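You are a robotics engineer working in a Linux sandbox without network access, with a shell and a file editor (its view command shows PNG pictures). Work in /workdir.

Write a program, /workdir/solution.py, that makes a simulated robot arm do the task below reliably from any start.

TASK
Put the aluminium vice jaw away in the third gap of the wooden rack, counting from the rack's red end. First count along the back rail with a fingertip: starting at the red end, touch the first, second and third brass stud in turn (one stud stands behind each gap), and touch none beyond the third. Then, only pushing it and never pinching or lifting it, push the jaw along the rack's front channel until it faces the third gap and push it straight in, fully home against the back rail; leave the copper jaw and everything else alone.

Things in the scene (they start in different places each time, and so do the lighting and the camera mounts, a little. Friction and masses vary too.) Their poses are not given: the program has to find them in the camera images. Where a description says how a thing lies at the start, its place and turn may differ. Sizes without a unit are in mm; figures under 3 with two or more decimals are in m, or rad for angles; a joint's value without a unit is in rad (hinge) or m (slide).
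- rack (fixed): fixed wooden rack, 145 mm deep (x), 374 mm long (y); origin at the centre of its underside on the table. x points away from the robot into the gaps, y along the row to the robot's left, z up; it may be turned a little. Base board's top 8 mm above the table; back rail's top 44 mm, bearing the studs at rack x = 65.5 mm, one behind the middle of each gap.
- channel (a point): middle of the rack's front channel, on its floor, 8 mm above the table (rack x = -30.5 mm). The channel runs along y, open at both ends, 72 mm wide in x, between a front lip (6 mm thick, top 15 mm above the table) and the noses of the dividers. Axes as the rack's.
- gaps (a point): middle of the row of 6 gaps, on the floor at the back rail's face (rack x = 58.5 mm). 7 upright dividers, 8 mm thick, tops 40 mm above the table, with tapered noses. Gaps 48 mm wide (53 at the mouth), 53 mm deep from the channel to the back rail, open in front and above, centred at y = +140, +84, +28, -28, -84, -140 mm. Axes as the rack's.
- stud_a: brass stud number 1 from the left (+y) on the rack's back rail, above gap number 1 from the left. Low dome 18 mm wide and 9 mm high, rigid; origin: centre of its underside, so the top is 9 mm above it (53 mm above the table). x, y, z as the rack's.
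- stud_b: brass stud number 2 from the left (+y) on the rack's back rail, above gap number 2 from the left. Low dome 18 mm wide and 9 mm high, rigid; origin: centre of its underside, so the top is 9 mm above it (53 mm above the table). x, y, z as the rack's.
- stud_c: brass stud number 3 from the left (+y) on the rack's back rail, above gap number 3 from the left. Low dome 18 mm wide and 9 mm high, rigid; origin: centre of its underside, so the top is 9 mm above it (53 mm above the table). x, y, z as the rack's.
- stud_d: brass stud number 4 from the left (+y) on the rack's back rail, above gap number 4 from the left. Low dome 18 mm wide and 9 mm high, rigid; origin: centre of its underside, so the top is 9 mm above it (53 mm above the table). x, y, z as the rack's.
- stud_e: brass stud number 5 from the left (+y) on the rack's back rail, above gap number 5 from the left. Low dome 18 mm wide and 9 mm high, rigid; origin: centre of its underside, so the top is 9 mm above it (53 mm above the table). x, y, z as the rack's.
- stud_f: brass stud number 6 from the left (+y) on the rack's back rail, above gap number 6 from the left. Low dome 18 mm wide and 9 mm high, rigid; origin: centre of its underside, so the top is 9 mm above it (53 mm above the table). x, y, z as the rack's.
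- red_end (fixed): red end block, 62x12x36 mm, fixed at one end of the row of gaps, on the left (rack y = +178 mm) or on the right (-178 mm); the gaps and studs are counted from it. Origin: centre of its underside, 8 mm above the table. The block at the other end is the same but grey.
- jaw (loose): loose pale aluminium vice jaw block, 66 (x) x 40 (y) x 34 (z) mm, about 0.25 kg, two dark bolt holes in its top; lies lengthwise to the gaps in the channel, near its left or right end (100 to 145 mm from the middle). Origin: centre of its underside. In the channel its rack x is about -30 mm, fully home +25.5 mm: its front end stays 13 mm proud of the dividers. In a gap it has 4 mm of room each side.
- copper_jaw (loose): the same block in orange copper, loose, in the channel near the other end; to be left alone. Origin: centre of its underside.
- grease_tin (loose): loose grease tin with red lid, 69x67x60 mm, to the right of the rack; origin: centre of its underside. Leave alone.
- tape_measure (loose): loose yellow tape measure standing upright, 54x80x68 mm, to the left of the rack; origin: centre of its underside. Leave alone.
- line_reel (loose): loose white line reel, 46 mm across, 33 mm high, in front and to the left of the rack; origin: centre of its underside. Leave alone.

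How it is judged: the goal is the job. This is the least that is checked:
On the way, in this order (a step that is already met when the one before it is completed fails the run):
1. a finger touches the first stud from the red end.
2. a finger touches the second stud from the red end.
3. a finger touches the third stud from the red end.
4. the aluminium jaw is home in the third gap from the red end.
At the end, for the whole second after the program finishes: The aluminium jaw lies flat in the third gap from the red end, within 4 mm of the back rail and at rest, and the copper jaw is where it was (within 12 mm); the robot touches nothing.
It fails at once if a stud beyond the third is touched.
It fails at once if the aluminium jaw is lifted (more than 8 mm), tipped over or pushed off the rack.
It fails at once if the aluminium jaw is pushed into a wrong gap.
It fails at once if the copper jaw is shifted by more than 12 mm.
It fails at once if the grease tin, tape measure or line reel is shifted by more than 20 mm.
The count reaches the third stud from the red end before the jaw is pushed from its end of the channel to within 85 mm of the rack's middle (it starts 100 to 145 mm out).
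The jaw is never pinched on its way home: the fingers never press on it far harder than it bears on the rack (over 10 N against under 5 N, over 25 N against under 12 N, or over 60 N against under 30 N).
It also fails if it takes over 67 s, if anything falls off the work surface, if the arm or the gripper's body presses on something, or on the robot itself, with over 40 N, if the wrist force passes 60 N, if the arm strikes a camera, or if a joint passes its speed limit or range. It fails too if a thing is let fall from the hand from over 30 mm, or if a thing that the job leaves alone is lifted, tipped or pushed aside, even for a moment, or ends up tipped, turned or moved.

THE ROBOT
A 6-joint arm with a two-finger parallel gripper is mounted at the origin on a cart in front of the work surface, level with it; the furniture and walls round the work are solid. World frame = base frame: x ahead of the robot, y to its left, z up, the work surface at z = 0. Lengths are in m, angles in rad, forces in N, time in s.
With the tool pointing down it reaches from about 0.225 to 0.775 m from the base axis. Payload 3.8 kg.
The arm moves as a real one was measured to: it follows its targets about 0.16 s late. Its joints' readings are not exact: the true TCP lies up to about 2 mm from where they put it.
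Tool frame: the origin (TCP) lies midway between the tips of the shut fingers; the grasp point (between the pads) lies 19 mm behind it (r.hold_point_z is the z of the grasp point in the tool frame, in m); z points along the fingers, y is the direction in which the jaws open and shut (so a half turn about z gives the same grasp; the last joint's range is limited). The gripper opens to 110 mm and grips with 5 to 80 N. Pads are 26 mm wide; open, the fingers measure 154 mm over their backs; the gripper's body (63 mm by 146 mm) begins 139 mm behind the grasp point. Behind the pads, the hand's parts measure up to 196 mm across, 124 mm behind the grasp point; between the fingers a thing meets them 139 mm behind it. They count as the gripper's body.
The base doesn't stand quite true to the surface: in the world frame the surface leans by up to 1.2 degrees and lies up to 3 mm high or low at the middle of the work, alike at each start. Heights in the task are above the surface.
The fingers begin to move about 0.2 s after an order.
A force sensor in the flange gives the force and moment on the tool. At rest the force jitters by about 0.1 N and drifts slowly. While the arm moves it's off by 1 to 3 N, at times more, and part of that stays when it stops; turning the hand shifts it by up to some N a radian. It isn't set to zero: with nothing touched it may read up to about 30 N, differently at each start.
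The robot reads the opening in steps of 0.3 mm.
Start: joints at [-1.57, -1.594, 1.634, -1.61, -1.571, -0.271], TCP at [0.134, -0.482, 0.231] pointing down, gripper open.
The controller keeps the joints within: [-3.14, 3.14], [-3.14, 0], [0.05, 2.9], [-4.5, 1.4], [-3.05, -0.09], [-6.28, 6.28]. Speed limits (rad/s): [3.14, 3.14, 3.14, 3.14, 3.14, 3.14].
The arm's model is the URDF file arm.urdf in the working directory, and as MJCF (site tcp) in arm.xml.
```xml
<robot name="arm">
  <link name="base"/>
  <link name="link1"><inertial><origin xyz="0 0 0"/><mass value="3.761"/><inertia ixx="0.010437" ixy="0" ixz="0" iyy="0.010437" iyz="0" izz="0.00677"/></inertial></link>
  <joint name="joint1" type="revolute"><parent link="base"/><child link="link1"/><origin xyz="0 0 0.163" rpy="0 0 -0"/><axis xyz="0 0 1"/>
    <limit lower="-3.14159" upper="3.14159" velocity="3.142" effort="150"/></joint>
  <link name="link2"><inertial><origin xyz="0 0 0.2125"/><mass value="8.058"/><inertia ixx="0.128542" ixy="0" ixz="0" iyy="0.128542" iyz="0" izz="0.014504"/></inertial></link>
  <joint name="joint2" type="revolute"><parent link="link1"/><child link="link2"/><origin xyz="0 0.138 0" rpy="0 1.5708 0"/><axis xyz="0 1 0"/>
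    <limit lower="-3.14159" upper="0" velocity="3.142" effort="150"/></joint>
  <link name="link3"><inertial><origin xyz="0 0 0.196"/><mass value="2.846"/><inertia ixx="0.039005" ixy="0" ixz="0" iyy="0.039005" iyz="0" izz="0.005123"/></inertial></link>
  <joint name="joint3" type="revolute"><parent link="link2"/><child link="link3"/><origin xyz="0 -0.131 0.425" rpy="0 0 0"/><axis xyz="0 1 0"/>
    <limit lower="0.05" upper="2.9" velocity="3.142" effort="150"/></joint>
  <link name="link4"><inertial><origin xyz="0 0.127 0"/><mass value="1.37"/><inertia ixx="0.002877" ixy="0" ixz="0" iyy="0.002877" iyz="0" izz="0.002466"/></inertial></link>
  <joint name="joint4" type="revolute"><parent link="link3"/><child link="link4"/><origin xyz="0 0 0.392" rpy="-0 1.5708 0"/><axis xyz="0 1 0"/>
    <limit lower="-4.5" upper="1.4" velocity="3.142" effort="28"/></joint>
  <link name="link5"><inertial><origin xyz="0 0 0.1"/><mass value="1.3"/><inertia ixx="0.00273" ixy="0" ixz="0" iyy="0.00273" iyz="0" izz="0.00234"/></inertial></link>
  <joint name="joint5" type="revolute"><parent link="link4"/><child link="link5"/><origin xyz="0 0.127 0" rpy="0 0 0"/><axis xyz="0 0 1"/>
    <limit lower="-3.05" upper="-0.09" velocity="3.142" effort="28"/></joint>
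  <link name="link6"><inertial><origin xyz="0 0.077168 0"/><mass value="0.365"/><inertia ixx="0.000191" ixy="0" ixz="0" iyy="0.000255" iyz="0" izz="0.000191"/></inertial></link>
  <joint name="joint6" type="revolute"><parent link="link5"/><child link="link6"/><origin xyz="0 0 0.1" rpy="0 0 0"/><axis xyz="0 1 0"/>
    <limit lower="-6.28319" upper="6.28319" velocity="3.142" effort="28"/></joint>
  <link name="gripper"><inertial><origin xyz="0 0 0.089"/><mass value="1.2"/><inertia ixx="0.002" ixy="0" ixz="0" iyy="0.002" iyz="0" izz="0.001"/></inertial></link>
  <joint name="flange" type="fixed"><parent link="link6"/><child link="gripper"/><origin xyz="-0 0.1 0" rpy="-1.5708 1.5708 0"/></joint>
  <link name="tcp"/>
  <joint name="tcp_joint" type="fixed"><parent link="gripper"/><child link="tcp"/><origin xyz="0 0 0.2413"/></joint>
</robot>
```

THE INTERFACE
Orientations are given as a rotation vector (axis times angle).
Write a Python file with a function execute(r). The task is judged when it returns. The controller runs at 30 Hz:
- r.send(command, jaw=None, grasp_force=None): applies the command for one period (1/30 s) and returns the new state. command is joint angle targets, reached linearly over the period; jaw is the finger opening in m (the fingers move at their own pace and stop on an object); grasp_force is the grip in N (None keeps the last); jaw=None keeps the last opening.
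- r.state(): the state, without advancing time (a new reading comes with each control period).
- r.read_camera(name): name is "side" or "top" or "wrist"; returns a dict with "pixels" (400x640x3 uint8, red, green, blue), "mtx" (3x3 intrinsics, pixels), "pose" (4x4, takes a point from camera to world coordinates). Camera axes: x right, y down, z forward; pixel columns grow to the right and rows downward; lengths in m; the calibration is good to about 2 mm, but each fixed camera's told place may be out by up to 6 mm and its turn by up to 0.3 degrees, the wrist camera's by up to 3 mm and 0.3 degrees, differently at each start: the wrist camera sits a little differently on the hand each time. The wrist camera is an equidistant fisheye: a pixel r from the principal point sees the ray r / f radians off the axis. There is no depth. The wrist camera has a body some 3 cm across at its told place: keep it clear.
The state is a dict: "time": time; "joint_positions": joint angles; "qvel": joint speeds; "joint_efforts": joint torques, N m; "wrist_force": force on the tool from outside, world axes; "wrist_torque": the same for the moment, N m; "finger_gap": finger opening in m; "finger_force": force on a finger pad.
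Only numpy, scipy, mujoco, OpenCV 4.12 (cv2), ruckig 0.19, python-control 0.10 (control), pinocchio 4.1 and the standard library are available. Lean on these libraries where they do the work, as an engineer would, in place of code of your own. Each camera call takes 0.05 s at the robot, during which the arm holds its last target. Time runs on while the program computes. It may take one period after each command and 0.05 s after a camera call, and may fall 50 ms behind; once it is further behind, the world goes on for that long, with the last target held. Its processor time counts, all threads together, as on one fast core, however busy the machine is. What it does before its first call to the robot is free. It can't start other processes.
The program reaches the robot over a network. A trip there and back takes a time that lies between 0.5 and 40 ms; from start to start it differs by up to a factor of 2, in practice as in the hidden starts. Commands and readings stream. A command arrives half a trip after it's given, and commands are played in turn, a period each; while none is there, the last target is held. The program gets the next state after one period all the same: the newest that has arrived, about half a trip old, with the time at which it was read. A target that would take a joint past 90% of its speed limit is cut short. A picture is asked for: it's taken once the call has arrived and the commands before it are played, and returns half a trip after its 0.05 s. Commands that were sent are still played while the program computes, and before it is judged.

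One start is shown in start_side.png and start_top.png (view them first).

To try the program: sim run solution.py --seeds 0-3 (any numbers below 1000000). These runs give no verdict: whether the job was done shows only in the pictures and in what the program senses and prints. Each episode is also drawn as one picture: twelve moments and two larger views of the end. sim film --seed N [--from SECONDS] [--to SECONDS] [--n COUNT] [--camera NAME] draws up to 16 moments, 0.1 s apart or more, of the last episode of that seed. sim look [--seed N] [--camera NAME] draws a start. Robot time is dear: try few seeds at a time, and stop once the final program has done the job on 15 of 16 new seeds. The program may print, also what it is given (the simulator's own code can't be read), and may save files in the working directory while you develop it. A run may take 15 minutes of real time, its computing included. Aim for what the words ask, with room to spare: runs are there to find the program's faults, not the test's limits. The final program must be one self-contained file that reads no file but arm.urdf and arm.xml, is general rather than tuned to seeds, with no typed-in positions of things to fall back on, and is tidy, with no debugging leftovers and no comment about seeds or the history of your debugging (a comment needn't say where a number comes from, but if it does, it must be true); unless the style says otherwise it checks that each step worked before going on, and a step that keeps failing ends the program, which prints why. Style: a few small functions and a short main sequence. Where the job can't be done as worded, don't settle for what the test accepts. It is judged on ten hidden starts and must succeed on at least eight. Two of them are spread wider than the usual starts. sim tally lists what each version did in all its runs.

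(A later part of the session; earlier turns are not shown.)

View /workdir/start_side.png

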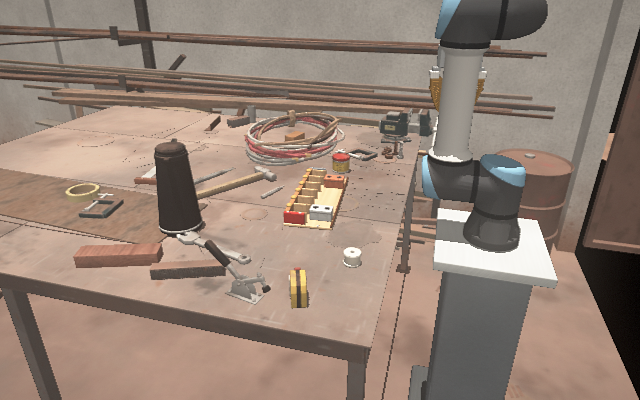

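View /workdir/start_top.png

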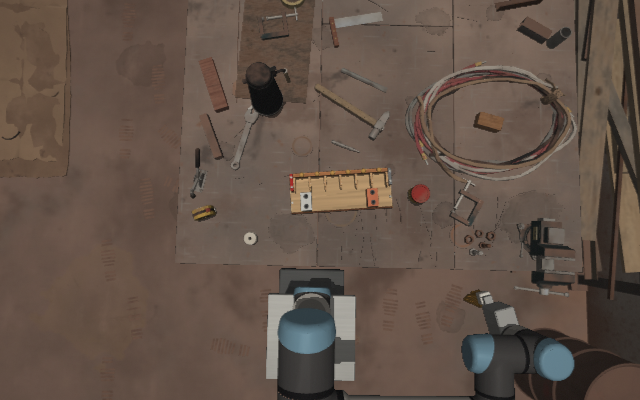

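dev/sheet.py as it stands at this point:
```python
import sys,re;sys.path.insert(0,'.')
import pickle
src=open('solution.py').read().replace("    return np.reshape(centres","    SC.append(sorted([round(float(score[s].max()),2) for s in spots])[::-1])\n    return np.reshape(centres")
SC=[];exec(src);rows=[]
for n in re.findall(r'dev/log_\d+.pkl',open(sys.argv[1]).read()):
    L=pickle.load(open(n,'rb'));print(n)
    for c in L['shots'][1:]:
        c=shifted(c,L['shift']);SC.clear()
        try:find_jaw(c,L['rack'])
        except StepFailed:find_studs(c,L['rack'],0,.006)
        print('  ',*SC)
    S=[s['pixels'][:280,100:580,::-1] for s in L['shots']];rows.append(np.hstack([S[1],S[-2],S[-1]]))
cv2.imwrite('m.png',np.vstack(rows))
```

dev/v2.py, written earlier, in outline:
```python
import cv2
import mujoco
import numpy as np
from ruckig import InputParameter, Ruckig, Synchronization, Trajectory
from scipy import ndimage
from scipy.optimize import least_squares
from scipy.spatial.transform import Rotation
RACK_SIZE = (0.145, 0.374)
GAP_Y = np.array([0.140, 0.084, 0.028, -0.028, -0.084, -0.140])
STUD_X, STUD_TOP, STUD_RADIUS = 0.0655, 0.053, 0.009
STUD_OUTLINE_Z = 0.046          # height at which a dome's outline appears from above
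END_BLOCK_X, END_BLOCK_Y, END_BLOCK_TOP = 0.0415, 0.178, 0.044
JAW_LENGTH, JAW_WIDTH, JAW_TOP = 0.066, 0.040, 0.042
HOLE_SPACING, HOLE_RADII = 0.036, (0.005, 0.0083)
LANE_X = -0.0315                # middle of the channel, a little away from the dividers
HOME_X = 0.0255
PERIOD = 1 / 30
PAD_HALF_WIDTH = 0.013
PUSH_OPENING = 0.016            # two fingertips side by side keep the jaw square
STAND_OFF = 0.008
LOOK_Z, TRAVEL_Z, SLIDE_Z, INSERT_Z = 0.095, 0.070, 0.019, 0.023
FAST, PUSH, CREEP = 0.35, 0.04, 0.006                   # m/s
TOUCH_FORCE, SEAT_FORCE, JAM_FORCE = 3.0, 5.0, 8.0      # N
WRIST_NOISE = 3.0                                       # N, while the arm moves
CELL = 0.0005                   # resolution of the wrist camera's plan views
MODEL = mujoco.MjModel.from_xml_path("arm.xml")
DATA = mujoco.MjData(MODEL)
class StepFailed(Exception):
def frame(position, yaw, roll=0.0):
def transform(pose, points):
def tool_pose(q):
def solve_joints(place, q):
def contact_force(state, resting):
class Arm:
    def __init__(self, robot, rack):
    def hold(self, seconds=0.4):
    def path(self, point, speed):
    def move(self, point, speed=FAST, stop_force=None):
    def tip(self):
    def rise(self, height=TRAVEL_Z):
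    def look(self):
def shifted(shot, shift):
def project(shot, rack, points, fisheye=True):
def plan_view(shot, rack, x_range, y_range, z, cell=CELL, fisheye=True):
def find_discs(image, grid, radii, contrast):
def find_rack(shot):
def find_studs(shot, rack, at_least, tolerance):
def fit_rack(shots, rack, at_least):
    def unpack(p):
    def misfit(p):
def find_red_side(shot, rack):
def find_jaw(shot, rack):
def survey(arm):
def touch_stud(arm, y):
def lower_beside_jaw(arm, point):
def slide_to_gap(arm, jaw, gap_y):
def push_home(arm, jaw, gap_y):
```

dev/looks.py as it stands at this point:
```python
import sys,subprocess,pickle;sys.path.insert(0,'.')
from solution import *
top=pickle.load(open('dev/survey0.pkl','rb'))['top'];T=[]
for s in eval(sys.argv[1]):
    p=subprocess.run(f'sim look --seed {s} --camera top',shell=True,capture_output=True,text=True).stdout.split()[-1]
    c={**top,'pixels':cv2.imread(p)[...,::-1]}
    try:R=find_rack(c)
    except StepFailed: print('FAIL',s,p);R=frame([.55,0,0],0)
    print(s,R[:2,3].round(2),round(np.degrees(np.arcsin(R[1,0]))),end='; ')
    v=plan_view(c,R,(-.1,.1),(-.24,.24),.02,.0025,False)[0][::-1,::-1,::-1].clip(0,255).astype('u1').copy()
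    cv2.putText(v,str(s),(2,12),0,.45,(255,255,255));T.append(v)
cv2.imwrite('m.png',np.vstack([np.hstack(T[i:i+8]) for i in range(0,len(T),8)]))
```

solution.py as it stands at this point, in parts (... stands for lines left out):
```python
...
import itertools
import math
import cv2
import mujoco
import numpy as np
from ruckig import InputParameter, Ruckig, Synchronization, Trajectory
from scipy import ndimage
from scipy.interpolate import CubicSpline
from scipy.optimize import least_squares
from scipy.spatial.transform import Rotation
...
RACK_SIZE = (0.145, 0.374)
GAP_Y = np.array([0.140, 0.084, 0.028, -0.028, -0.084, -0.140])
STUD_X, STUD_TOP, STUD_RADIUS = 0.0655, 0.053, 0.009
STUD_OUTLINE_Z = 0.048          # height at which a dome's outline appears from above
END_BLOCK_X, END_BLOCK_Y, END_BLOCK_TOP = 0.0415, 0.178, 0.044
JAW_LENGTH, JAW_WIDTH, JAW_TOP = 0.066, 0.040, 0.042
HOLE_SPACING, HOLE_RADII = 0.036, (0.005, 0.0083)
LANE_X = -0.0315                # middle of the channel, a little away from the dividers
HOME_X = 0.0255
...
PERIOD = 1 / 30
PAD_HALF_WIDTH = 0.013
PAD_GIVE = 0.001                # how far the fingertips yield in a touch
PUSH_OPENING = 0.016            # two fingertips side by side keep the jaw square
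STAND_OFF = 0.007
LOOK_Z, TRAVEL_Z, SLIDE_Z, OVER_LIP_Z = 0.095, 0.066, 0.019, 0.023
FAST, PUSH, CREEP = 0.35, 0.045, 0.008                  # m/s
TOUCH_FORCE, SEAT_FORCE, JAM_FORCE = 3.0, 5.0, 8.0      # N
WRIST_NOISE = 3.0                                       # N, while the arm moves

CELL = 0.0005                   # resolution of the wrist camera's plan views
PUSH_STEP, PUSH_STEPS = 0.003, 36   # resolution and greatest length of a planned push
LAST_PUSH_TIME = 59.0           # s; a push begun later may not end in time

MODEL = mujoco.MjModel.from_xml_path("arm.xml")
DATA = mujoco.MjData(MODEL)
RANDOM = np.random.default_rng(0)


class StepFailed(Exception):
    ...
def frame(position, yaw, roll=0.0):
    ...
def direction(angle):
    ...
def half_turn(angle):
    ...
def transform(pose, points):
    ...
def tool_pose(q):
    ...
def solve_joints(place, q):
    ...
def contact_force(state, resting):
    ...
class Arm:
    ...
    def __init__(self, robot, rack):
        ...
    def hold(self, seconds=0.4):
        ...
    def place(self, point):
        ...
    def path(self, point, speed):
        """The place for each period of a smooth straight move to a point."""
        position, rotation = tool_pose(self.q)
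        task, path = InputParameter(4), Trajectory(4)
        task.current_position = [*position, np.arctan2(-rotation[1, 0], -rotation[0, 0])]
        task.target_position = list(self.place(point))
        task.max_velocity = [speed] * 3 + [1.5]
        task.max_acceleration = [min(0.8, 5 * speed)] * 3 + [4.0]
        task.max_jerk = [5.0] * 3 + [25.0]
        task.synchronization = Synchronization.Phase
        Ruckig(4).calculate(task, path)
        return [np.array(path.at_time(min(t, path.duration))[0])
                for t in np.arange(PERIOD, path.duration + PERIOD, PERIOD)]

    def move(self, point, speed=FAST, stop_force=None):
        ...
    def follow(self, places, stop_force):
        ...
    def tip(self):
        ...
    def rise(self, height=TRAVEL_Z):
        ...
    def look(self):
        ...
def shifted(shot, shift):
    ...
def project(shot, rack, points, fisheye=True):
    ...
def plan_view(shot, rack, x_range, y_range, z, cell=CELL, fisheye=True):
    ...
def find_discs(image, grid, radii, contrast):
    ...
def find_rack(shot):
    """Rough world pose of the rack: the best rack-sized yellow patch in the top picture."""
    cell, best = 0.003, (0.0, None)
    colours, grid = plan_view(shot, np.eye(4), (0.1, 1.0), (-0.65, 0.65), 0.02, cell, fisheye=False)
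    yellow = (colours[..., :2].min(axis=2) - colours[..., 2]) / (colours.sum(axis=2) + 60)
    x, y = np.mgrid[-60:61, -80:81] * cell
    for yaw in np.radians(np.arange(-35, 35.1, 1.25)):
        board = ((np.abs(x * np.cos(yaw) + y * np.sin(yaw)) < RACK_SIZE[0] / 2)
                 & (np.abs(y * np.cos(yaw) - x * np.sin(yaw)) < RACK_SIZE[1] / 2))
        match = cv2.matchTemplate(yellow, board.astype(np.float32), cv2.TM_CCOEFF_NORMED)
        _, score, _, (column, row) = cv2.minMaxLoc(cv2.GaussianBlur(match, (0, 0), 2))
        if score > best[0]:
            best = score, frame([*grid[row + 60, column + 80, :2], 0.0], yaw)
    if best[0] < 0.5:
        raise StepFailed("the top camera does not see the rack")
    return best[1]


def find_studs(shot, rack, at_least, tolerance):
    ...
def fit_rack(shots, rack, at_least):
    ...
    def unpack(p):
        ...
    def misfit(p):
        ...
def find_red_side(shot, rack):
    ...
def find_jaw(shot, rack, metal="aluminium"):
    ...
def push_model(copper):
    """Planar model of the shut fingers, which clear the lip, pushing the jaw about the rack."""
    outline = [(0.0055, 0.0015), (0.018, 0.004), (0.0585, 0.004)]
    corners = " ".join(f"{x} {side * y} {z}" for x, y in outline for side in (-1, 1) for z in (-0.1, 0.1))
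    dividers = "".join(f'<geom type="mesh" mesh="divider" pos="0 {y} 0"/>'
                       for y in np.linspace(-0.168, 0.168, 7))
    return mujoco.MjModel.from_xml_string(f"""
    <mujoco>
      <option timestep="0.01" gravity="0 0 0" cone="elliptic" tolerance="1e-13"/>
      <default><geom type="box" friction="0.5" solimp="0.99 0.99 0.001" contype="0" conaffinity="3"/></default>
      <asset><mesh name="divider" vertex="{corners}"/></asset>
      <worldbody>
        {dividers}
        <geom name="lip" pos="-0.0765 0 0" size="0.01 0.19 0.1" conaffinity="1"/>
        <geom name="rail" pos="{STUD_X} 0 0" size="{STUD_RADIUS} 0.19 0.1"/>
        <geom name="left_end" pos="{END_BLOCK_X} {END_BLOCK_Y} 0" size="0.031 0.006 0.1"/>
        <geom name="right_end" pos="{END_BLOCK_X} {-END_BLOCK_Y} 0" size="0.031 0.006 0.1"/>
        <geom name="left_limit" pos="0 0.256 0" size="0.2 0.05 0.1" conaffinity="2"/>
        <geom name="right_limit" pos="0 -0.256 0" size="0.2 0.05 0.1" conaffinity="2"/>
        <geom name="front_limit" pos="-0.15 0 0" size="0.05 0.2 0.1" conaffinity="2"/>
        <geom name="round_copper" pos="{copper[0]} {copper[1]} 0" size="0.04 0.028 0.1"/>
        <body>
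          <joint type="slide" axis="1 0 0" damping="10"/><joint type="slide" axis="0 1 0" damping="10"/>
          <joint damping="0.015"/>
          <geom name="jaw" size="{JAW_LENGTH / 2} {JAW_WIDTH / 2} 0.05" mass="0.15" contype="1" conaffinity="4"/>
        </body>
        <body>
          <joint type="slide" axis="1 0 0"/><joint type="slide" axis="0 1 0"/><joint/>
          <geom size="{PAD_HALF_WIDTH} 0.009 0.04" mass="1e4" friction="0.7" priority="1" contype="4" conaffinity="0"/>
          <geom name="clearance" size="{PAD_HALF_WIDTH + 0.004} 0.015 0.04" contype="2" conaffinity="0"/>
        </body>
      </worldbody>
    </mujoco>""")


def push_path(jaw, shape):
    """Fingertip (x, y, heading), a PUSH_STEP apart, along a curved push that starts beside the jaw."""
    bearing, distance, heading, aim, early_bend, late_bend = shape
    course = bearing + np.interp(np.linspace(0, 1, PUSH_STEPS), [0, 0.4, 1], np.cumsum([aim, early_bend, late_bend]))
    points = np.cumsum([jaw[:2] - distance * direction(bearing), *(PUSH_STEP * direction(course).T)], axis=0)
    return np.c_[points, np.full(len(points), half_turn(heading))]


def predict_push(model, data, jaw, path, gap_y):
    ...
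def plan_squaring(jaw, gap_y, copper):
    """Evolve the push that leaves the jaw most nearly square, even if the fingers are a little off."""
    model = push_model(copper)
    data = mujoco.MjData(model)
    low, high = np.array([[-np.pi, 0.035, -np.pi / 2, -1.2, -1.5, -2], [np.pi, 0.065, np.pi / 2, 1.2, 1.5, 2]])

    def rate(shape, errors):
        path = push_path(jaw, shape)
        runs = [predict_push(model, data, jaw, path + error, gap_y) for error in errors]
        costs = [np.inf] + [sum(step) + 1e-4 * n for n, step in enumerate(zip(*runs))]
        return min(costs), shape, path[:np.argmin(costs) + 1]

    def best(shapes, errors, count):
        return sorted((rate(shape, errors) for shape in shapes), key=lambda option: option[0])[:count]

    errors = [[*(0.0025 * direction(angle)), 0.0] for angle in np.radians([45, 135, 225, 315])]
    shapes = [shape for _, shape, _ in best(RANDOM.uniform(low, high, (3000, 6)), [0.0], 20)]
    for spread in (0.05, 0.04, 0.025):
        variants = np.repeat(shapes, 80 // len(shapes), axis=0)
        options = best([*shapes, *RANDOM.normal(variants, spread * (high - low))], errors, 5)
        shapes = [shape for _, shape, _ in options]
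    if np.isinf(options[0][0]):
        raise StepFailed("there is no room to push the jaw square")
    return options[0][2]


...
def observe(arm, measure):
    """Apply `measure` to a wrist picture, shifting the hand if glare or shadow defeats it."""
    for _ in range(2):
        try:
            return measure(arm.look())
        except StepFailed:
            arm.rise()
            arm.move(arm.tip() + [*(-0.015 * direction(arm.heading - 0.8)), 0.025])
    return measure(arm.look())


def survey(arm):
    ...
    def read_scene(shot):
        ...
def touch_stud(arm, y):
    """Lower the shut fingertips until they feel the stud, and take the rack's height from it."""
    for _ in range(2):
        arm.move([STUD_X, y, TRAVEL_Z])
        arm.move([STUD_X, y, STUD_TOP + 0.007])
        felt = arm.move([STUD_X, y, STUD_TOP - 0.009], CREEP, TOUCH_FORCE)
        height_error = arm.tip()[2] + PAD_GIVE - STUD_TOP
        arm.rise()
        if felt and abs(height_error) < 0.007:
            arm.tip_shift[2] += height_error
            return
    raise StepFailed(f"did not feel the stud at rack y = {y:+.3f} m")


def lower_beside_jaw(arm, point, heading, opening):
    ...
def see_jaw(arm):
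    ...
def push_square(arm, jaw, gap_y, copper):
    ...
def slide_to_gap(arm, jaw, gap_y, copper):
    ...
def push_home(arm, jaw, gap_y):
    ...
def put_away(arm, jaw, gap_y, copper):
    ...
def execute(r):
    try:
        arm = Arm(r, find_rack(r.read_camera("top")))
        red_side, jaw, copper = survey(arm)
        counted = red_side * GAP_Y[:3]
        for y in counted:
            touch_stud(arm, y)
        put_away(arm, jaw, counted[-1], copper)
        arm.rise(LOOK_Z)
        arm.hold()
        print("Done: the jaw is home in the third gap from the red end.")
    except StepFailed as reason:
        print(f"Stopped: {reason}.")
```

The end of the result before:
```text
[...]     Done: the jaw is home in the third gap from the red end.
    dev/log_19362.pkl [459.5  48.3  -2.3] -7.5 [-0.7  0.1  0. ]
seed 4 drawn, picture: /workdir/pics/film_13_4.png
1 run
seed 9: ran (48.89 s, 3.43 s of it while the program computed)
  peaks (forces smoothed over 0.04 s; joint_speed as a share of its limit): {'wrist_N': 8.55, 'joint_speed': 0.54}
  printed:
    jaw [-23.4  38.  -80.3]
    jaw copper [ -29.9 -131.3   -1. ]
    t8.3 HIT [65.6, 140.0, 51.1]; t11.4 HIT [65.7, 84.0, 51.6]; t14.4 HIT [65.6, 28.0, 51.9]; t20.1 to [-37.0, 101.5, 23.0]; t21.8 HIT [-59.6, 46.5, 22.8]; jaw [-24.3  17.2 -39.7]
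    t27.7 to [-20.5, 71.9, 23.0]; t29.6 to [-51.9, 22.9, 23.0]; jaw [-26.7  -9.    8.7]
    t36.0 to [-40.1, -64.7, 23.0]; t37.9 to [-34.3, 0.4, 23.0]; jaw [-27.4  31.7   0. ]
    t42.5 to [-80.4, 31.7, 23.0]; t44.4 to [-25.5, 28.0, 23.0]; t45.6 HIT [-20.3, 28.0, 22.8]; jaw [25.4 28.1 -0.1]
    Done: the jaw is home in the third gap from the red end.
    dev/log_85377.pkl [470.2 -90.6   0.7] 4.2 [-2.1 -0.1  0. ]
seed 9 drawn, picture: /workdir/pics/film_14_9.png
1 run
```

```bash
cd /workdir; for s in 17 113 117; do sim run dev/run.py --seeds $s; done | tee -a dev/out; python dev/sheet.py dev/out | cut -c1-110; sim film --seed 9 --from 20 --to 46 --n 16 --camera wrist
```

View /workdir/m.png

```text
seed 17: ran (67.18 s, 4.14 s of it while the program computed)
  peaks (forces smoothed over 0.04 s; joint_speed as a share of its limit): {'wrist_N': 9.48, 'joint_speed': 0.57}
  printed:
    jaw [-20.1 109.8  79.1]
    jaw copper [ -30.1 -144.9   -1.1]
    t8.4 HIT [65.6, 140.0, 50.5]; t11.5 HIT [65.6, 84.0, 51.6]; t14.5 HIT [65.6, 28.0, 51.9]; t20.2 to [-27.0, 50.8, 23.0]; t22.6 to [-71.4, 125.7, 23.0]; jaw [-17.1 133.5  30.6]
    t28.3 to [7.5, 85.0, 23.0]; t30.3 to [-54.6, 113.3, 23.0]; jaw [-24.4 143.2  -6.8]
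    t36.5 to [-25.2, 182.7, 23.0]; t37.9 to [-46.2, 146.9, 23.0]; jaw [-26.9 116.1  34.8]
    t43.7 to [-34.2, 61.8, 23.0]; t45.5 to [-76.5, 100.3, 23.0]; jaw [-32.5 132.2  -3.5]
    t51.0 to [-32.5, 172.2, 19.0]; t54.1 to [-31.5, 64.0, 19.0]; jaw [-31.4  31.2  -1.6]
    t55.9 to [-31.5, 60.8, 19.0]; jaw [-31.4  28.   -1.4]
    t60.7 to [-84.4, 28.0, 23.0]; t62.7 to [-25.5, 28.0, 23.0]; t63.8 HIT [-20.4, 28.0, 22.8]; jaw [25.3 27.2 -0.2]
    Done: the jaw is home in the third gap from the red end.
    dev/log_29536.pkl [457.1 -99.    1.1] -3.0 [-0.9  1.   0. ]
seed 17 drawn, picture: /workdir/pics/film_15_17.png
1 run
seed 113: ran (65.84 s, 4.24 s of it while the program computed)
  peaks (forces smoothed over 0.04 s; joint_speed as a share of its limit): {'wrist_N': 8.81, 'joint_speed': 0.56}
  printed:
    jaw [ -31.  -138.    88.2]
    jaw copper [-30.8 112.5   1.1]
    t8.7 HIT [65.6, -140.1, 50.0]; t11.8 HIT [65.7, -84.0, 52.2]; t14.8 HIT [65.6, -28.0, 52.7]; t18.8 to [-77.0, -131.3, 23.0]; t20.2 to [-45.3, -104.0, 23.0]; jaw [ -24.8 -136.3   68.3]
    t26.6 to [-52.4, -184.6, 23.0]; t28.4 to [-76.4, -134.4, 23.0]; jaw [ -25.6 -114.9   47.5]
    t34.1 to [-30.0, -175.6, 23.0]; t36.7 to [-66.7, -86.6, 23.0]; jaw [-29.3 -60.8 -13.1]
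    t43.2 to [-35.2, -15.7, 23.0]; t44.4 to [-39.4, -43.2, 23.0]; jaw [-28.7 -75.1   4.2]
    t50.9 to [-29.5, -115.1, 19.0]; t52.7 to [-31.5, -64.0, 19.0]; jaw [-29.5 -31.4  -0.4]
    t54.5 to [-31.5, -60.6, 19.0]; jaw [-29.6 -28.   -0.2]
    t59.3 to [-82.6, -28.0, 23.0]; t61.2 to [-25.5, -28.0, 23.0]; t62.5 HIT [-19.6, -28.0, 22.8]; jaw [ 25.6 -28.4  -0.4]
    Done: the jaw is home in the third gap from the red end.
    dev/log_12111.pkl [495.7  30.2   1.5] 1.3 [-1.8  2.5  0. ]
seed 113 drawn, picture: /workdir/pics/film_16_113.png
1 run
seed 117: ran (35.67 s, 0.14 s of it while the program computed)
  peaks (forces smoothed over 0.04 s; joint_speed as a share of its limit): {'wrist_N': 9.1, 'joint_speed': 0.55}
  printed:
    jaw [-29.6 140.8   0.4]
    jaw copper [ -30.6 -123.7    0.5]
    t8.4 HIT [65.6, -140.1, 53.5]; t11.4 HIT [65.6, -84.1, 52.4]; t14.4 HIT [65.6, -28.1, 52.4]; t18.0 to [-29.6, 180.8, 19.0]; t22.5 to [-31.5, 8.0, 19.0]; jaw [-32.6 -24.8   0. ]
    t24.3 to [-31.5, 4.8, 19.0]; jaw [-32.7 -28.    0.1]
    t29.1 to [-85.7, -28.0, 23.0]; t31.1 to [-25.5, -28.0, 23.0]; t32.3 HIT [-19.8, -28.0, 22.8]; jaw [ 25.5 -28.8   0.2]
    Done: the jaw is home in the third gap from the red end.
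    dev/log_11655.pkl [453.3 -99.1  -3.5] -3.0 [-1.3  1.   0. ]
seed 117 drawn, picture: /workdir/pics/film_17_117.png
1 run
dev/log_19362.pkl
   [0.72, 0.7, 0.59, 0.59, 0.39, 0.39, 0.38, 0.36] [0.73, 0.72, 0.71, 0.7, 0.7, 0.69]
   [0.36] [0.72, 0.71, 0.71, 0.69]
   [0.68, 0.67, 0.6, 0.59, 0.37, 0.36, 0.36] [0.71, 0.7, 0.7, 0.68, 0.64, 0.61, 0.35]
   [0.67, 0.65, 0.55, 0.53, 0.35] [0.74, 0.73, 0.71, 0.61]
   [0.66, 0.65, 0.61, 0.6] [0.74, 0.74, 0.73, 0.71]
   [0.68, 0.67, 0.61, 0.61, 0.35] [0.72, 0.71, 0.7, 0.69, 0.69, 0.68]
dev/log_85377.pkl
   [0.61, 0.6, 0.58, 0.58] [0.67, 0.67, 0.66, 0.65, 0.65, 0.64]
   [0.62, 0.57, 0.35] [0.65, 0.65, 0.64, 0.63]
   [0.61, 0.59] [0.67, 0.66, 0.66, 0.65, 0.65]
   [0.62, 0.59] [0.66, 0.66, 0.65, 0.65, 0.51]
   [0.61, 0.59, 0.59, 0.59] [0.68, 0.66, 0.66, 0.65, 0.64, 0.57]
   [0.63, 0.62, 0.61, 0.61] [0.67, 0.65, 0.64, 0.64, 0.64, 0.63]
dev/log_29536.pkl
   [0.73, 0.72, 0.64, 0.64, 0.4, 0.4, 0.37, 0.36, 0.36] [0.69, 0.68, 0.68, 0.67, 0.67, 0.65]
   [0.37] [0.69, 0.69, 0.68, 0.68]
   [0.7, 0.69] [0.69, 0.68, 0.68, 0.67]
   [0.7, 0.69, 0.36] [0.7, 0.69, 0.68]
   [0.73, 0.71, 0.63, 0.63, 0.38] [0.69, 0.68, 0.66, 0.61, 0.55, 0.51]
   [0.72, 0.69, 0.63, 0.63, 0.38] [0.68, 0.66, 0.64, 0.59, 0.53, 0.52]
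   [0.71, 0.69] [0.7, 0.69, 0.69, 0.51]
   [0.72, 0.69] [0.7, 0.69, 0.69, 0.59]
   [0.74, 0.72, 0.66, 0.65, 0.36] [0.68, 0.68, 0.68, 0.67, 0.66, 0.58]
dev/log_12111.pkl
   [0.73, 0.72, 0.58, 0.57, 0.42, 0.41, 0.4, 0.39, 0.39, 0.38] [0.72, 0.72, 0.72, 0.71, 0.71, 0.71]
   [0.47, 0.45, 0.44, 0.42, 0.42, 0.37, 0.36] [0.72, 0.72, 0.71, 0.69]
   [0.64, 0.64, 0.39, 0.37] [0.72, 0.72]
   [0.65, 0.65, 0.59, 0.59, 0.42] [0.72, 0.71, 0.69, 0.64, 0.6, 0.59]
   [0.66, 0.66, 0.6, 0.59, 0.43, 0.36, 0.35] [0.72, 0.7, 0.67, 0.61, 0.54, 0.54]
   [0.66, 0.65] [0.72, 0.72, 0.72, 0.72, 0.7]
   [0.69, 0.64, 0.41, 0.36] [0.72, 0.71, 0.7, 0.69, 0.37]
   [0.69, 0.64, 0.38] [0.72, 0.71, 0.69, 0.67, 0.35]
   [0.72, 0.66, 0.61, 0.59, 0.4, 0.36] [0.72, 0.71, 0.71, 0.7, 0.69, 0.68]
dev/log_11655.pkl
   [0.73, 0.72, 0.64, 0.63, 0.35] [0.7, 0.69, 0.69, 0.69, 0.66, 0.66]
   [0.47] [0.69, 0.69, 0.69, 0.68]
   [0.75, 0.74, 0.66, 0.66, 0.36] [0.7, 0.7, 0.69, 0.55]
   [0.75, 0.74, 0.66, 0.66, 0.36] [0.7, 0.7, 0.69, 0.68]
   [0.74, 0.73, 0.62, 0.39] [0.7, 0.69, 0.67, 0.66, 0.65, 0.61]
picture: /workdir/pics/part_0_9.png
```

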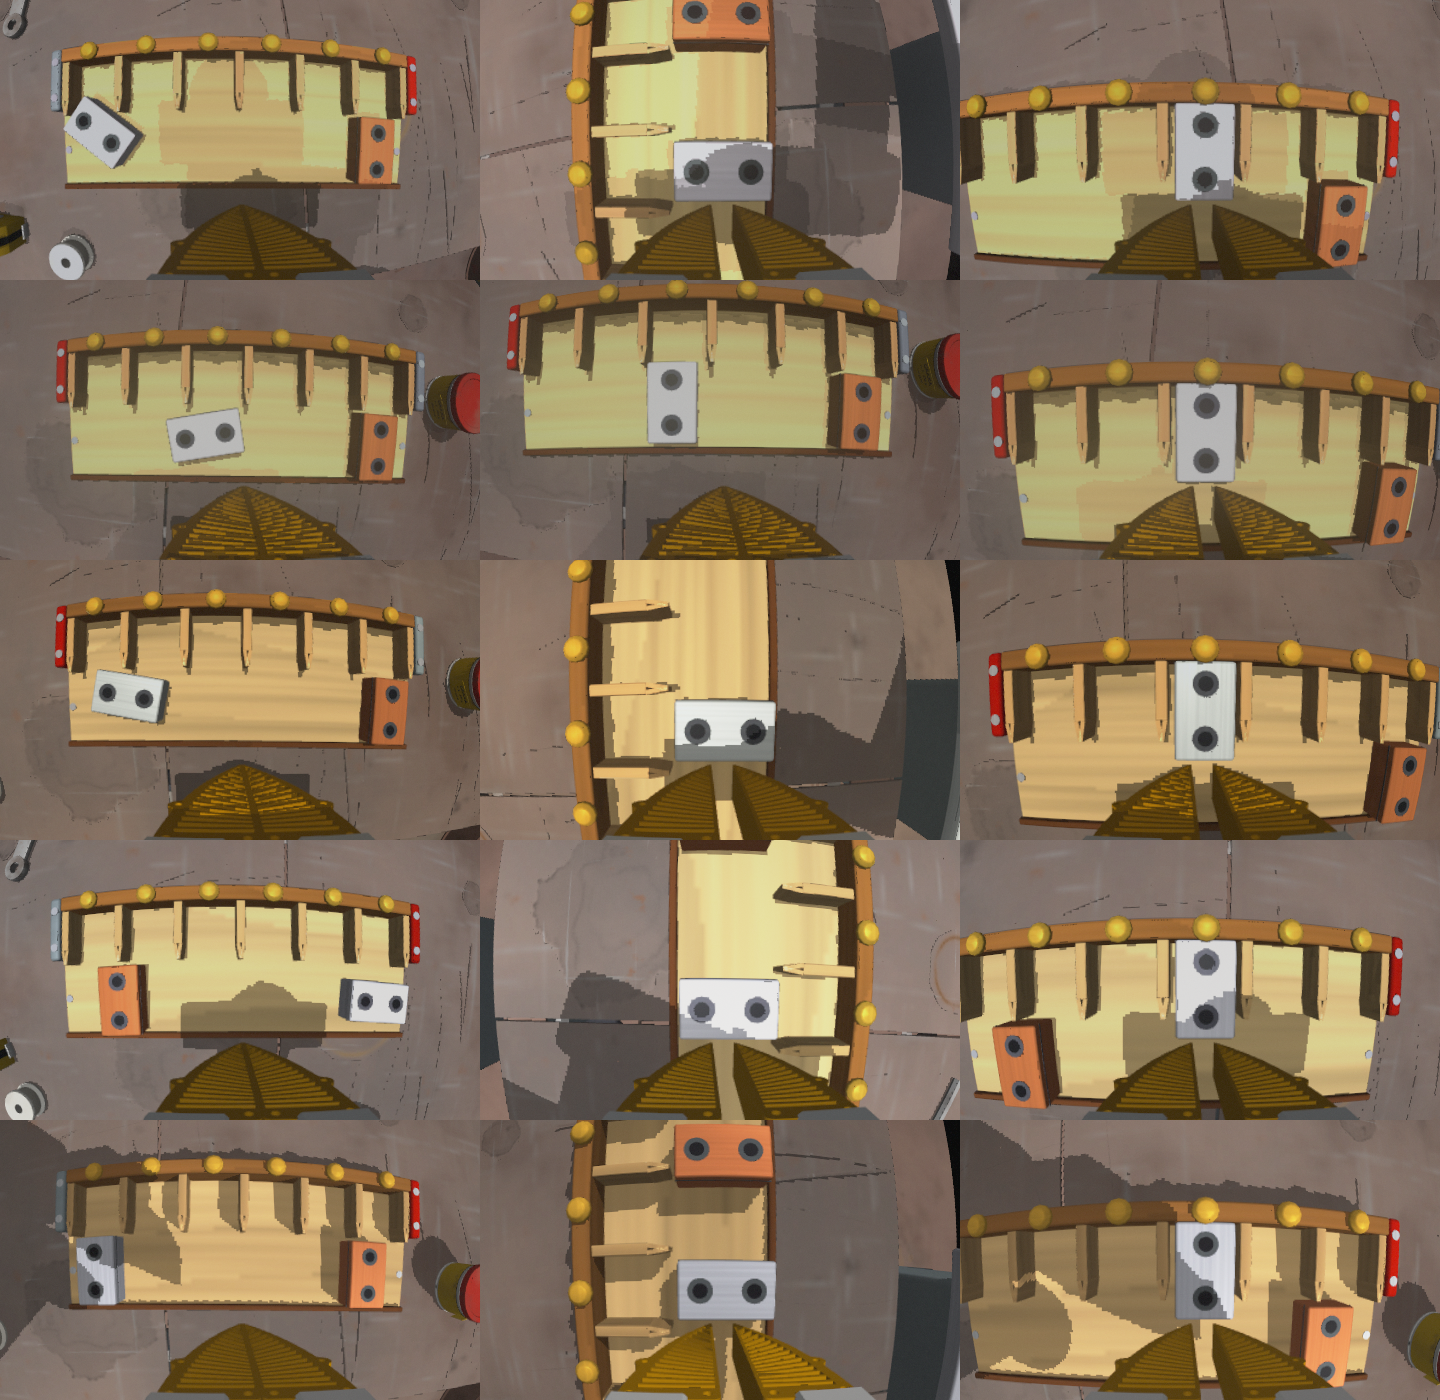

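```bash
cd /workdir; cat > dev/fit.py <<'E'
import sys;sys.path.insert(0,'.')
from solution import *
import pickle
D={19362:([(20.1,22.5)],[[-12.7,132.7,51.9],[-29.5,149.8,-5.8]]),
85377:([(20.1,21.9),(27.7,29.6),(36,37.9)],[[-23.4,38,-80.3],[-24.3,17.2,-39.7],[-26.7,-9,8.7],[-27.4,31.7,0]]),
29536:([(20.2,22.6),(28.3,30.3),(36.5,37.9),(43.7,45.5)],[[-20.1,109.8,79.1],[-17.1,133.5,30.6],[-24.4,143.2,-6.8],[-26.9,116.1,34.8],[-32.5,132.2,-3.5]]),
12111:([(18.8,20.2),(26.6,28.4),(34.1,36.7),(43.2,44.4)],[[-31,-138,88.2],[-24.8,-136.3,68.3],[-25.6,-114.9,47.5],[-29.3,-60.8,-13.1],[-28.7,-75.1,4.2]])}
K=np.array([1e3,1e3,57.3]);C=[]
for n,(T,J) in D.items():
    L=pickle.load(open(f'dev/log_{n}.pkl','rb'));I=np.linalg.inv(L['rack'])
    for k,(a,b) in enumerate(T):
        P=[]
        for q,s in L['st']:
            if a<=s['time']<=b+.05:
                p,R=tool_pose(s['joint_positions']);R=I[:3,:3]@R;P.append([*transform(I,p)[:2],np.arctan2(-R[1,0],-R[0,0])])
        C.append((J[k]/K,np.array(P)[::2],np.array(J[k+1])))
m=push_model([0,1,0]);d=mujoco.MjData(m);f=m.geom('clearance').id-1;O=[]
for mu,dr,w,wm in itertools.product([.7,1,1.4,2],[.005,.007,.009,.012,.015],[.006,.008,.009,.011,.013],[.3,.5]):
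    m.geom_friction[:,0]=wm;m.geom_friction[f,0]=mu;m.dof_damping[2]=dr;m.geom_size[f,1]=w;E=[]
    for j,P,e in C:
        mujoco.mj_resetData(m,d);d.qpos[:3]=j
        for h,t in zip(P,P[1:]):d.qpos[3:]=h;d.qvel[3:]=(t-h)/.03;mujoco.mj_step(m,d,3)
        E.append(d.qpos[:3]*K-e)
    O.append((np.abs(E).mean().round(2),mu,dr,w,wm,np.array(E)[:,2].round().tolist()))
for o in sorted(O)[:8]+[o for o in O if o[1:5]==(.7,.015,.009,.5)]:print(*o)
E
python dev/fit.py
```

View /workdir/pics/part_0_9.png

```text
1.27 0.7 0.007 0.009 0.3 [-1.0, 0.0, -3.0, 0.0, -0.0, 1.0, -6.0, 2.0, 2.0, 0.0, 1.0, -1.0]
1.56 0.7 0.005 0.009 0.3 [-5.0, 1.0, -1.0, 0.0, -2.0, -3.0, -6.0, 0.0, -0.0, -1.0, 2.0, 1.0]
1.64 1 0.007 0.009 0.3 [-4.0, 0.0, -4.0, 0.0, -4.0, -1.0, -7.0, 1.0, 1.0, -1.0, 3.0, -0.0]
1.73 0.7 0.007 0.008 0.3 [-0.0, -1.0, -4.0, 0.0, 2.0, 1.0, -9.0, 3.0, 4.0, 0.0, 2.0, -1.0]
1.83 1.4 0.007 0.009 0.3 [-3.0, 0.0, -4.0, 0.0, -7.0, -2.0, -7.0, 1.0, 0.0, -1.0, 3.0, -0.0]
1.89 0.7 0.005 0.008 0.3 [-3.0, -1.0, -2.0, 0.0, -0.0, -3.0, -9.0, 1.0, 2.0, -1.0, 2.0, 1.0]
1.91 1 0.007 0.008 0.3 [-3.0, -0.0, -4.0, 0.0, -3.0, -1.0, -9.0, 2.0, 3.0, -0.0, 4.0, -0.0]
1.92 0.7 0.005 0.008 0.5 [-3.0, -2.0, -2.0, 0.0, -0.0, -3.0, -9.0, 1.0, 2.0, -1.0, 6.0, 1.0]
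5.89 0.7 0.015 0.009 0.5 [8.0, -16.0, -12.0, 0.0, 12.0, 8.0, -35.0, 5.0, 7.0, 5.0, 16.0, -5.0]
```

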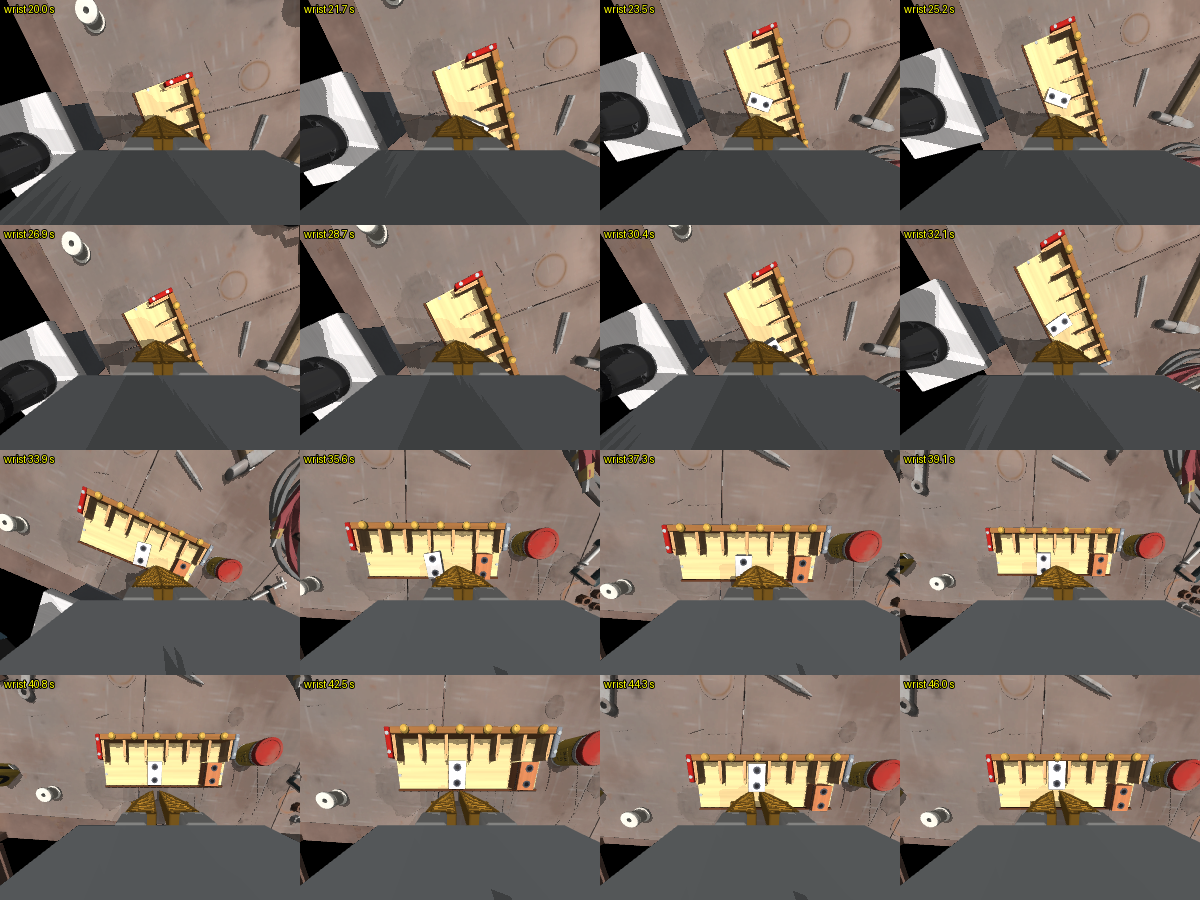

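```bash
cd /workdir; python - <<'E'
s=open('solution.py').read()
def rep(a,b):
    global s
    assert s.count(a)==1,a
    s=s.replace(a,b)
rep('damping="0.015"','damping="0.007"');rep('friction="0.5"','friction="0.3"')
rep("[speed] * 3 + [1.5]","[speed] * 3 + [1.8]")
rep("[min(0.8, 5 * speed)] * 3 + [4.0]","[min(1.2, 8 * speed)] * 3 + [5.0]")
rep("[5.0] * 3 + [25.0]","[12.0] * 3 + [40.0]")
rep("LAST_PUSH_TIME = 59.0","LAST_PUSH_TIME = 58.0")
rep('''    """Planar model of the shut fingers, which clear the lip, pushing the jaw about the rack."""''','''    """Planar model of the shut fingers, which clear the lip, pushing the jaw about the rack.

    Damping stands in for floor friction. Contact bits: 1 jaw and rack, 2 the fingers'
    clearance and whatever they must keep away from, 4 fingers and jaw.
    """''')
rep("""    course = bearing + np.interp(np.linspace(0, 1, PUSH_STEPS), [0, 0.4, 1], np.cumsum([aim, early_bend, late_bend]))
    points = np.cumsum([jaw[:2] - distance * direction(bearing), *(PUSH_STEP * direction(course).T)], axis=0)
""","""    start = jaw[:2] - distance * direction(bearing)
    course = np.interp(np.linspace(0, 1, PUSH_STEPS), [0, 0.4, 1],
                       np.cumsum([bearing + aim, early_bend, late_bend]))
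    points = np.cumsum([start, *(PUSH_STEP * direction(course).T)], axis=0)
""")
rep("""    low, high = np.array([[-np.pi, 0.035, -np.pi / 2, -1.2, -1.5, -2], [np.pi, 0.065, np.pi / 2, 1.2, 1.5, 2]])
""","""    low = np.array([-np.pi, 0.035, -np.pi / 2, -1.2, -1.5, -2.0])       # range of push_path's shape
    high = np.array([np.pi, 0.065, np.pi / 2, 1.2, 1.5, 2.0])
""")
rep("        arm.rise(LOOK_Z)\n","        arm.rise()\n")
open('solution.py','w').write(s)
E
python -m pyflakes solution.py; python - <<'E'
import pickle,glob,solution,sys
sys.path.insert(0,'dev');import v2
from solution import *
top=pickle.load(open('dev/survey0.pkl','rb'))['top'];D=[];S=[]
src=open('solution.py').read().replace("return best[1]","return best");g={};exec(src,g)
for i in range(6,174):
    c={**top,'pixels':cv2.imread(f'pics/look_{i}.png')[...,::-1]};sc,R=g['find_rack'](c);S.append(sc);D.append((R-v2.find_rack(c))[[0,1,1],[3,3,0]])
print(np.sort(S)[:5],np.abs(D).max(0),np.mean(D,0))
for f in glob.glob('dev/log*'):
    L=pickle.load(open(f,'rb'));print(((find_rack(L['shots'][0])-L['rack'])[[0,1,1],[3,3,0]]*1e3).round(),end='')
E
cat solution.py dev/hook.py > dev/run.py; for s in 17 113; do sim run dev/run.py --seeds $s; done | tee dev/out; sed -n '/the job$/,$p' solution.py
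```

```text
[0.76091564 0.76209176 0.76374823 0.77010012 0.77326614] [0.003      0.006      0.02181489] [ 5.35714286e-05 -4.82142857e-04  1.23045038e-07]
[8. 0. 3.][ 9.  1. -1.][-0.  7.  4.][1. 4. 8.][10.  1. -0.][-2.  1.  1.][11.  8. 13.][ 6. -7.  6.][-3.  7.  8.]seed 17: ran (52.5 s, 2.8 s of it while the program computed)
  peaks (forces smoothed over 0.04 s; joint_speed as a share of its limit): {'wrist_N': 9.44, 'joint_speed': 0.65}
  printed:
    jaw [-20.1 109.8  79.1]
    jaw copper [ -30.1 -144.9   -1.2]
    t7.4 HIT [65.6, 140.0, 50.5]; t10.1 HIT [65.6, 84.0, 51.6]; t12.8 HIT [65.6, 28.0, 51.8]; t17.0 to [-34.2, 58.4, 23.0]; t19.3 to [-70.7, 129.9, 23.0]; jaw [-18.  130.5  27.8]
    t24.2 to [-6.9, 87.9, 23.0]; t25.8 to [-55.2, 107.4, 23.0]; jaw [-26.4 141.8  -0.6]
    t31.0 to [-21.8, 182.6, 23.0]; t32.1 to [-28.9, 158.2, 23.0]; jaw [-31.1 125.4   0.2]
    t37.9 to [-31.1, 165.4, 19.0]; t40.7 to [-31.5, 64.0, 19.0]; jaw [-32.6  31.3  -1.6]
    t42.3 to [-31.5, 60.7, 19.0]; jaw [-32.7  28.   -1.5]
    t46.5 to [-85.7, 28.0, 23.0]; t48.4 to [-25.5, 28.0, 23.0]; t49.6 HIT [-20.4, 28.0, 22.8]; jaw [25.3 27.2 -0.2]
    Done: the jaw is home in the third gap from the red end.
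    dev/log_29536.pkl [457.1 -99.    1.2] -3.0 [-0.9  1.   0. ]
seed 17 drawn, picture: /workdir/pics/film_18_17.png
1 run
seed 113: ran (63.77 s, 5.58 s of it while the program computed)
  peaks (forces smoothed over 0.04 s; joint_speed as a share of its limit): {'wrist_N': 5.7, 'joint_speed': 0.61}
  printed:
    jaw [ -31.  -138.    88.2]
    jaw copper [-30.9 112.5   1. ]
    t7.7 HIT [65.7, -140.0, 50.0]; t10.3 HIT [65.6, -84.0, 52.4]; t12.9 HIT [65.6, -28.0, 52.4]; t17.3 to [-75.9, -111.2, 23.0]; t19.1 to [-21.0, -81.4, 23.0]; jaw [ -20.7 -137.9   55.3]
    t24.3 to [-45.3, -90.4, 23.0]; t25.6 to [-19.3, -115.3, 23.0]; jaw [ -17.7 -152.1   34.5]
    t30.9 to [-66.8, -173.6, 23.0]; t31.9 to [-68.5, -145.2, 23.0]; jaw [ -16.2 -149.3   26.6]
    t36.5 to [-17.9, -100.1, 23.0]; t37.3 to [-15.2, -113.2, 23.0]; jaw [ -16.1 -150.5   24.7]
    t42.4 to [-14.7, -102.1, 23.0]; t43.2 to [-15.2, -115.6, 23.0]; jaw [ -16.  -151.9   22.7]
    t47.7 to [-69.3, -180.5, 23.0]; t48.9 to [-64.3, -147.9, 23.0]; jaw [ -15.2 -151.3   19.8]
    t53.4 to [-60.5, -113.5, 23.0]; t54.5 to [-58.7, -141.4, 23.0]; jaw [ -14.7 -154.6   30. ]
    t59.5 to [-73.9, -172.2, 23.0]; t60.7 to [-66.8, -137.7, 23.0]; jaw [ -14.2 -154.    27.3]
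    Stopped: time is up with the jaw at [-0.  -0.2  0.5], not home.
    dev/log_12111.pkl [495.8  30.2   1.5] 1.3 [-1.8  2.5  0. ]
seed 113 drawn, picture: /workdir/pics/film_19_113.png
1 run
# ---------------------------------------------------------------- the job

def observe(arm, measure):
    """Apply `measure` to a wrist picture, shifting the hand if glare or shadow defeats it."""
    for _ in range(2):
        try:
            return measure(arm.look())
        except StepFailed:
            arm.rise()
            arm.move(arm.tip() + [*(-0.015 * direction(arm.heading - 0.8)), 0.025])
    return measure(arm.look())


def survey(arm):
    """Measure the rack from two turns of the hand; returns the red side and both jaws' poses."""
    def read_scene(shot):
        rack, _ = fit_rack([shot], arm.rack, at_least=5)
        return shot, rack, find_red_side(shot, rack), find_jaw(shot, rack), find_jaw(shot, rack, "copper")

    arm.move([-0.08, 0.0, arm.tip()[2]])
    arm.move([-0.08, 0.0, LOOK_Z])
    front, arm.rack, red_side, jaw, copper = observe(arm, read_scene)
    arm.heading = np.sign(copper[1]) * np.pi / 2
    arm.move([*(-0.075 * direction(arm.heading)), LOOK_Z])
    arm.rack, arm.camera_shift = observe(arm, lambda shot: fit_rack([front, shot], arm.rack, at_least=3))
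    return red_side, jaw, copper


def touch_stud(arm, y):
    """Lower the shut fingertips until they feel the stud, and take the rack's height from it."""
    for _ in range(2):
        arm.move([STUD_X, y, TRAVEL_Z])
        arm.move([STUD_X, y, STUD_TOP + 0.007])
        felt = arm.move([STUD_X, y, STUD_TOP - 0.009], CREEP, TOUCH_FORCE)
        height_error = arm.tip()[2] + PAD_GIVE - STUD_TOP
        arm.rise()
        if felt and abs(height_error) < 0.007:
            arm.tip_shift[2] += height_error
            return
    raise StepFailed(f"did not feel the stud at rack y = {y:+.3f} m")


def lower_beside_jaw(arm, point, heading, opening):
    arm.rise()
    arm.heading, arm.opening = heading, opening
    arm.move([*point[:2], TRAVEL_Z])
    if arm.move(point, PUSH, SEAT_FORCE):
        arm.rise()
        raise StepFailed("the fingers met something on the way down beside the jaw")


def see_jaw(arm):
    return observe(arm, lambda shot: find_jaw(shot, arm.rack))


def push_square(arm, jaw, gap_y, copper):
    """One push with the shut fingers to turn the jaw towards square; returns its new pose."""
    path = plan_squaring(jaw, gap_y, copper)
    points = np.c_[path[:, :2], np.full(len(path), OVER_LIP_Z)]
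    times = np.arange(len(path)) * PUSH_STEP / PUSH
    lower_beside_jaw(arm, points[0], path[0, 2], 0.0)
    curve = CubicSpline(times, points)(np.arange(0, times[-1], PERIOD))
    arm.follow([arm.place(point) for point in curve], SEAT_FORCE)
    arm.move(points[max(np.linalg.norm(points - arm.tip(), axis=1).argmin() - 1, 0)])
    arm.rise()
    arm.move([*(jaw[:2] - 0.075 * direction(arm.heading)), TRAVEL_Z])
    return see_jaw(arm)


def slide_to_gap(arm, jaw, gap_y, copper):
    """Push the jaw along the channel until it faces the gap; returns its new pose."""
    side = np.sign(jaw[1] - gap_y)
    reach = JAW_WIDTH / 2 + PAD_HALF_WIDTH
    start_y = jaw[1] + side * (reach + STAND_OFF)
    if abs(start_y - copper[1]) < reach + 0.004:
        raise StepFailed("there is no room for the fingers between the two jaws")
    lower_beside_jaw(arm, [min(jaw[0], LANE_X + 0.002), start_y, SLIDE_Z], -side * np.pi / 2, PUSH_OPENING)
    tip_y = gap_y + side * (reach + 0.003)      # stop short, then measure what is left
    for _ in range(2):
        jammed = arm.move([LANE_X, tip_y, SLIDE_Z], PUSH, JAM_FORCE)
        arm.move(arm.tip() + [0.0, side * STAND_OFF, 0.0])
        jaw = see_jaw(arm)
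        if jammed or arm.tip()[2] > JAW_TOP or side * (jaw[1] - gap_y) < 0.001:
            break
        tip_y += gap_y - jaw[1]
    return jaw


def push_home(arm, jaw, gap_y):
    """Push the jaw straight in until the back rail is felt; returns its new pose."""
    reach = JAW_LENGTH / 2 + PAD_HALF_WIDTH
    lower_beside_jaw(arm, [jaw[0] - reach - STAND_OFF, jaw[1], OVER_LIP_Z], 0.0, PUSH_OPENING)
    if not arm.move([HOME_X - reach - 0.005, gap_y, OVER_LIP_Z], PUSH, JAM_FORCE):
        arm.move([HOME_X - reach + 0.006, gap_y, OVER_LIP_Z], CREEP, SEAT_FORCE)
    arm.move(arm.tip() - [STAND_OFF, 0.0, 0.0])
    return see_jaw(arm)


def put_away(arm, jaw, gap_y, copper):
    """Make the push that the jaw's pose calls for, until it is seen to be home."""
    while abs(jaw[0] - HOME_X) > 0.002 or abs(jaw[1] - gap_y) > 0.006:
        if arm.robot.state()["time"] > LAST_PUSH_TIME:
            raise StepFailed(f"time is up with the jaw at {np.round(jaw, 3)}, not home")
        square, in_channel = abs(jaw[2]) < 0.14, jaw[0] < -0.028
        if square and abs(jaw[1] - gap_y) < (0.003 if in_channel else 0.006):
            jaw = push_home(arm, jaw, gap_y)
        elif square and in_channel:
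            jaw = slide_to_gap(arm, jaw, gap_y, copper)
        else:
            jaw = push_square(arm, jaw, gap_y, copper)


def execute(r):
    try:
        arm = Arm(r, find_rack(r.read_camera("top")))
        red_side, jaw, copper = survey(arm)
        counted = red_side * GAP_Y[:3]
        for y in counted:
            touch_stud(arm, y)
        put_away(arm, jaw, counted[-1], copper)
        arm.rise()
        arm.hold()
        print("Done: the jaw is home in the third gap from the red end.")
    except StepFailed as reason:
        print(f"Stopped: {reason}.")
```

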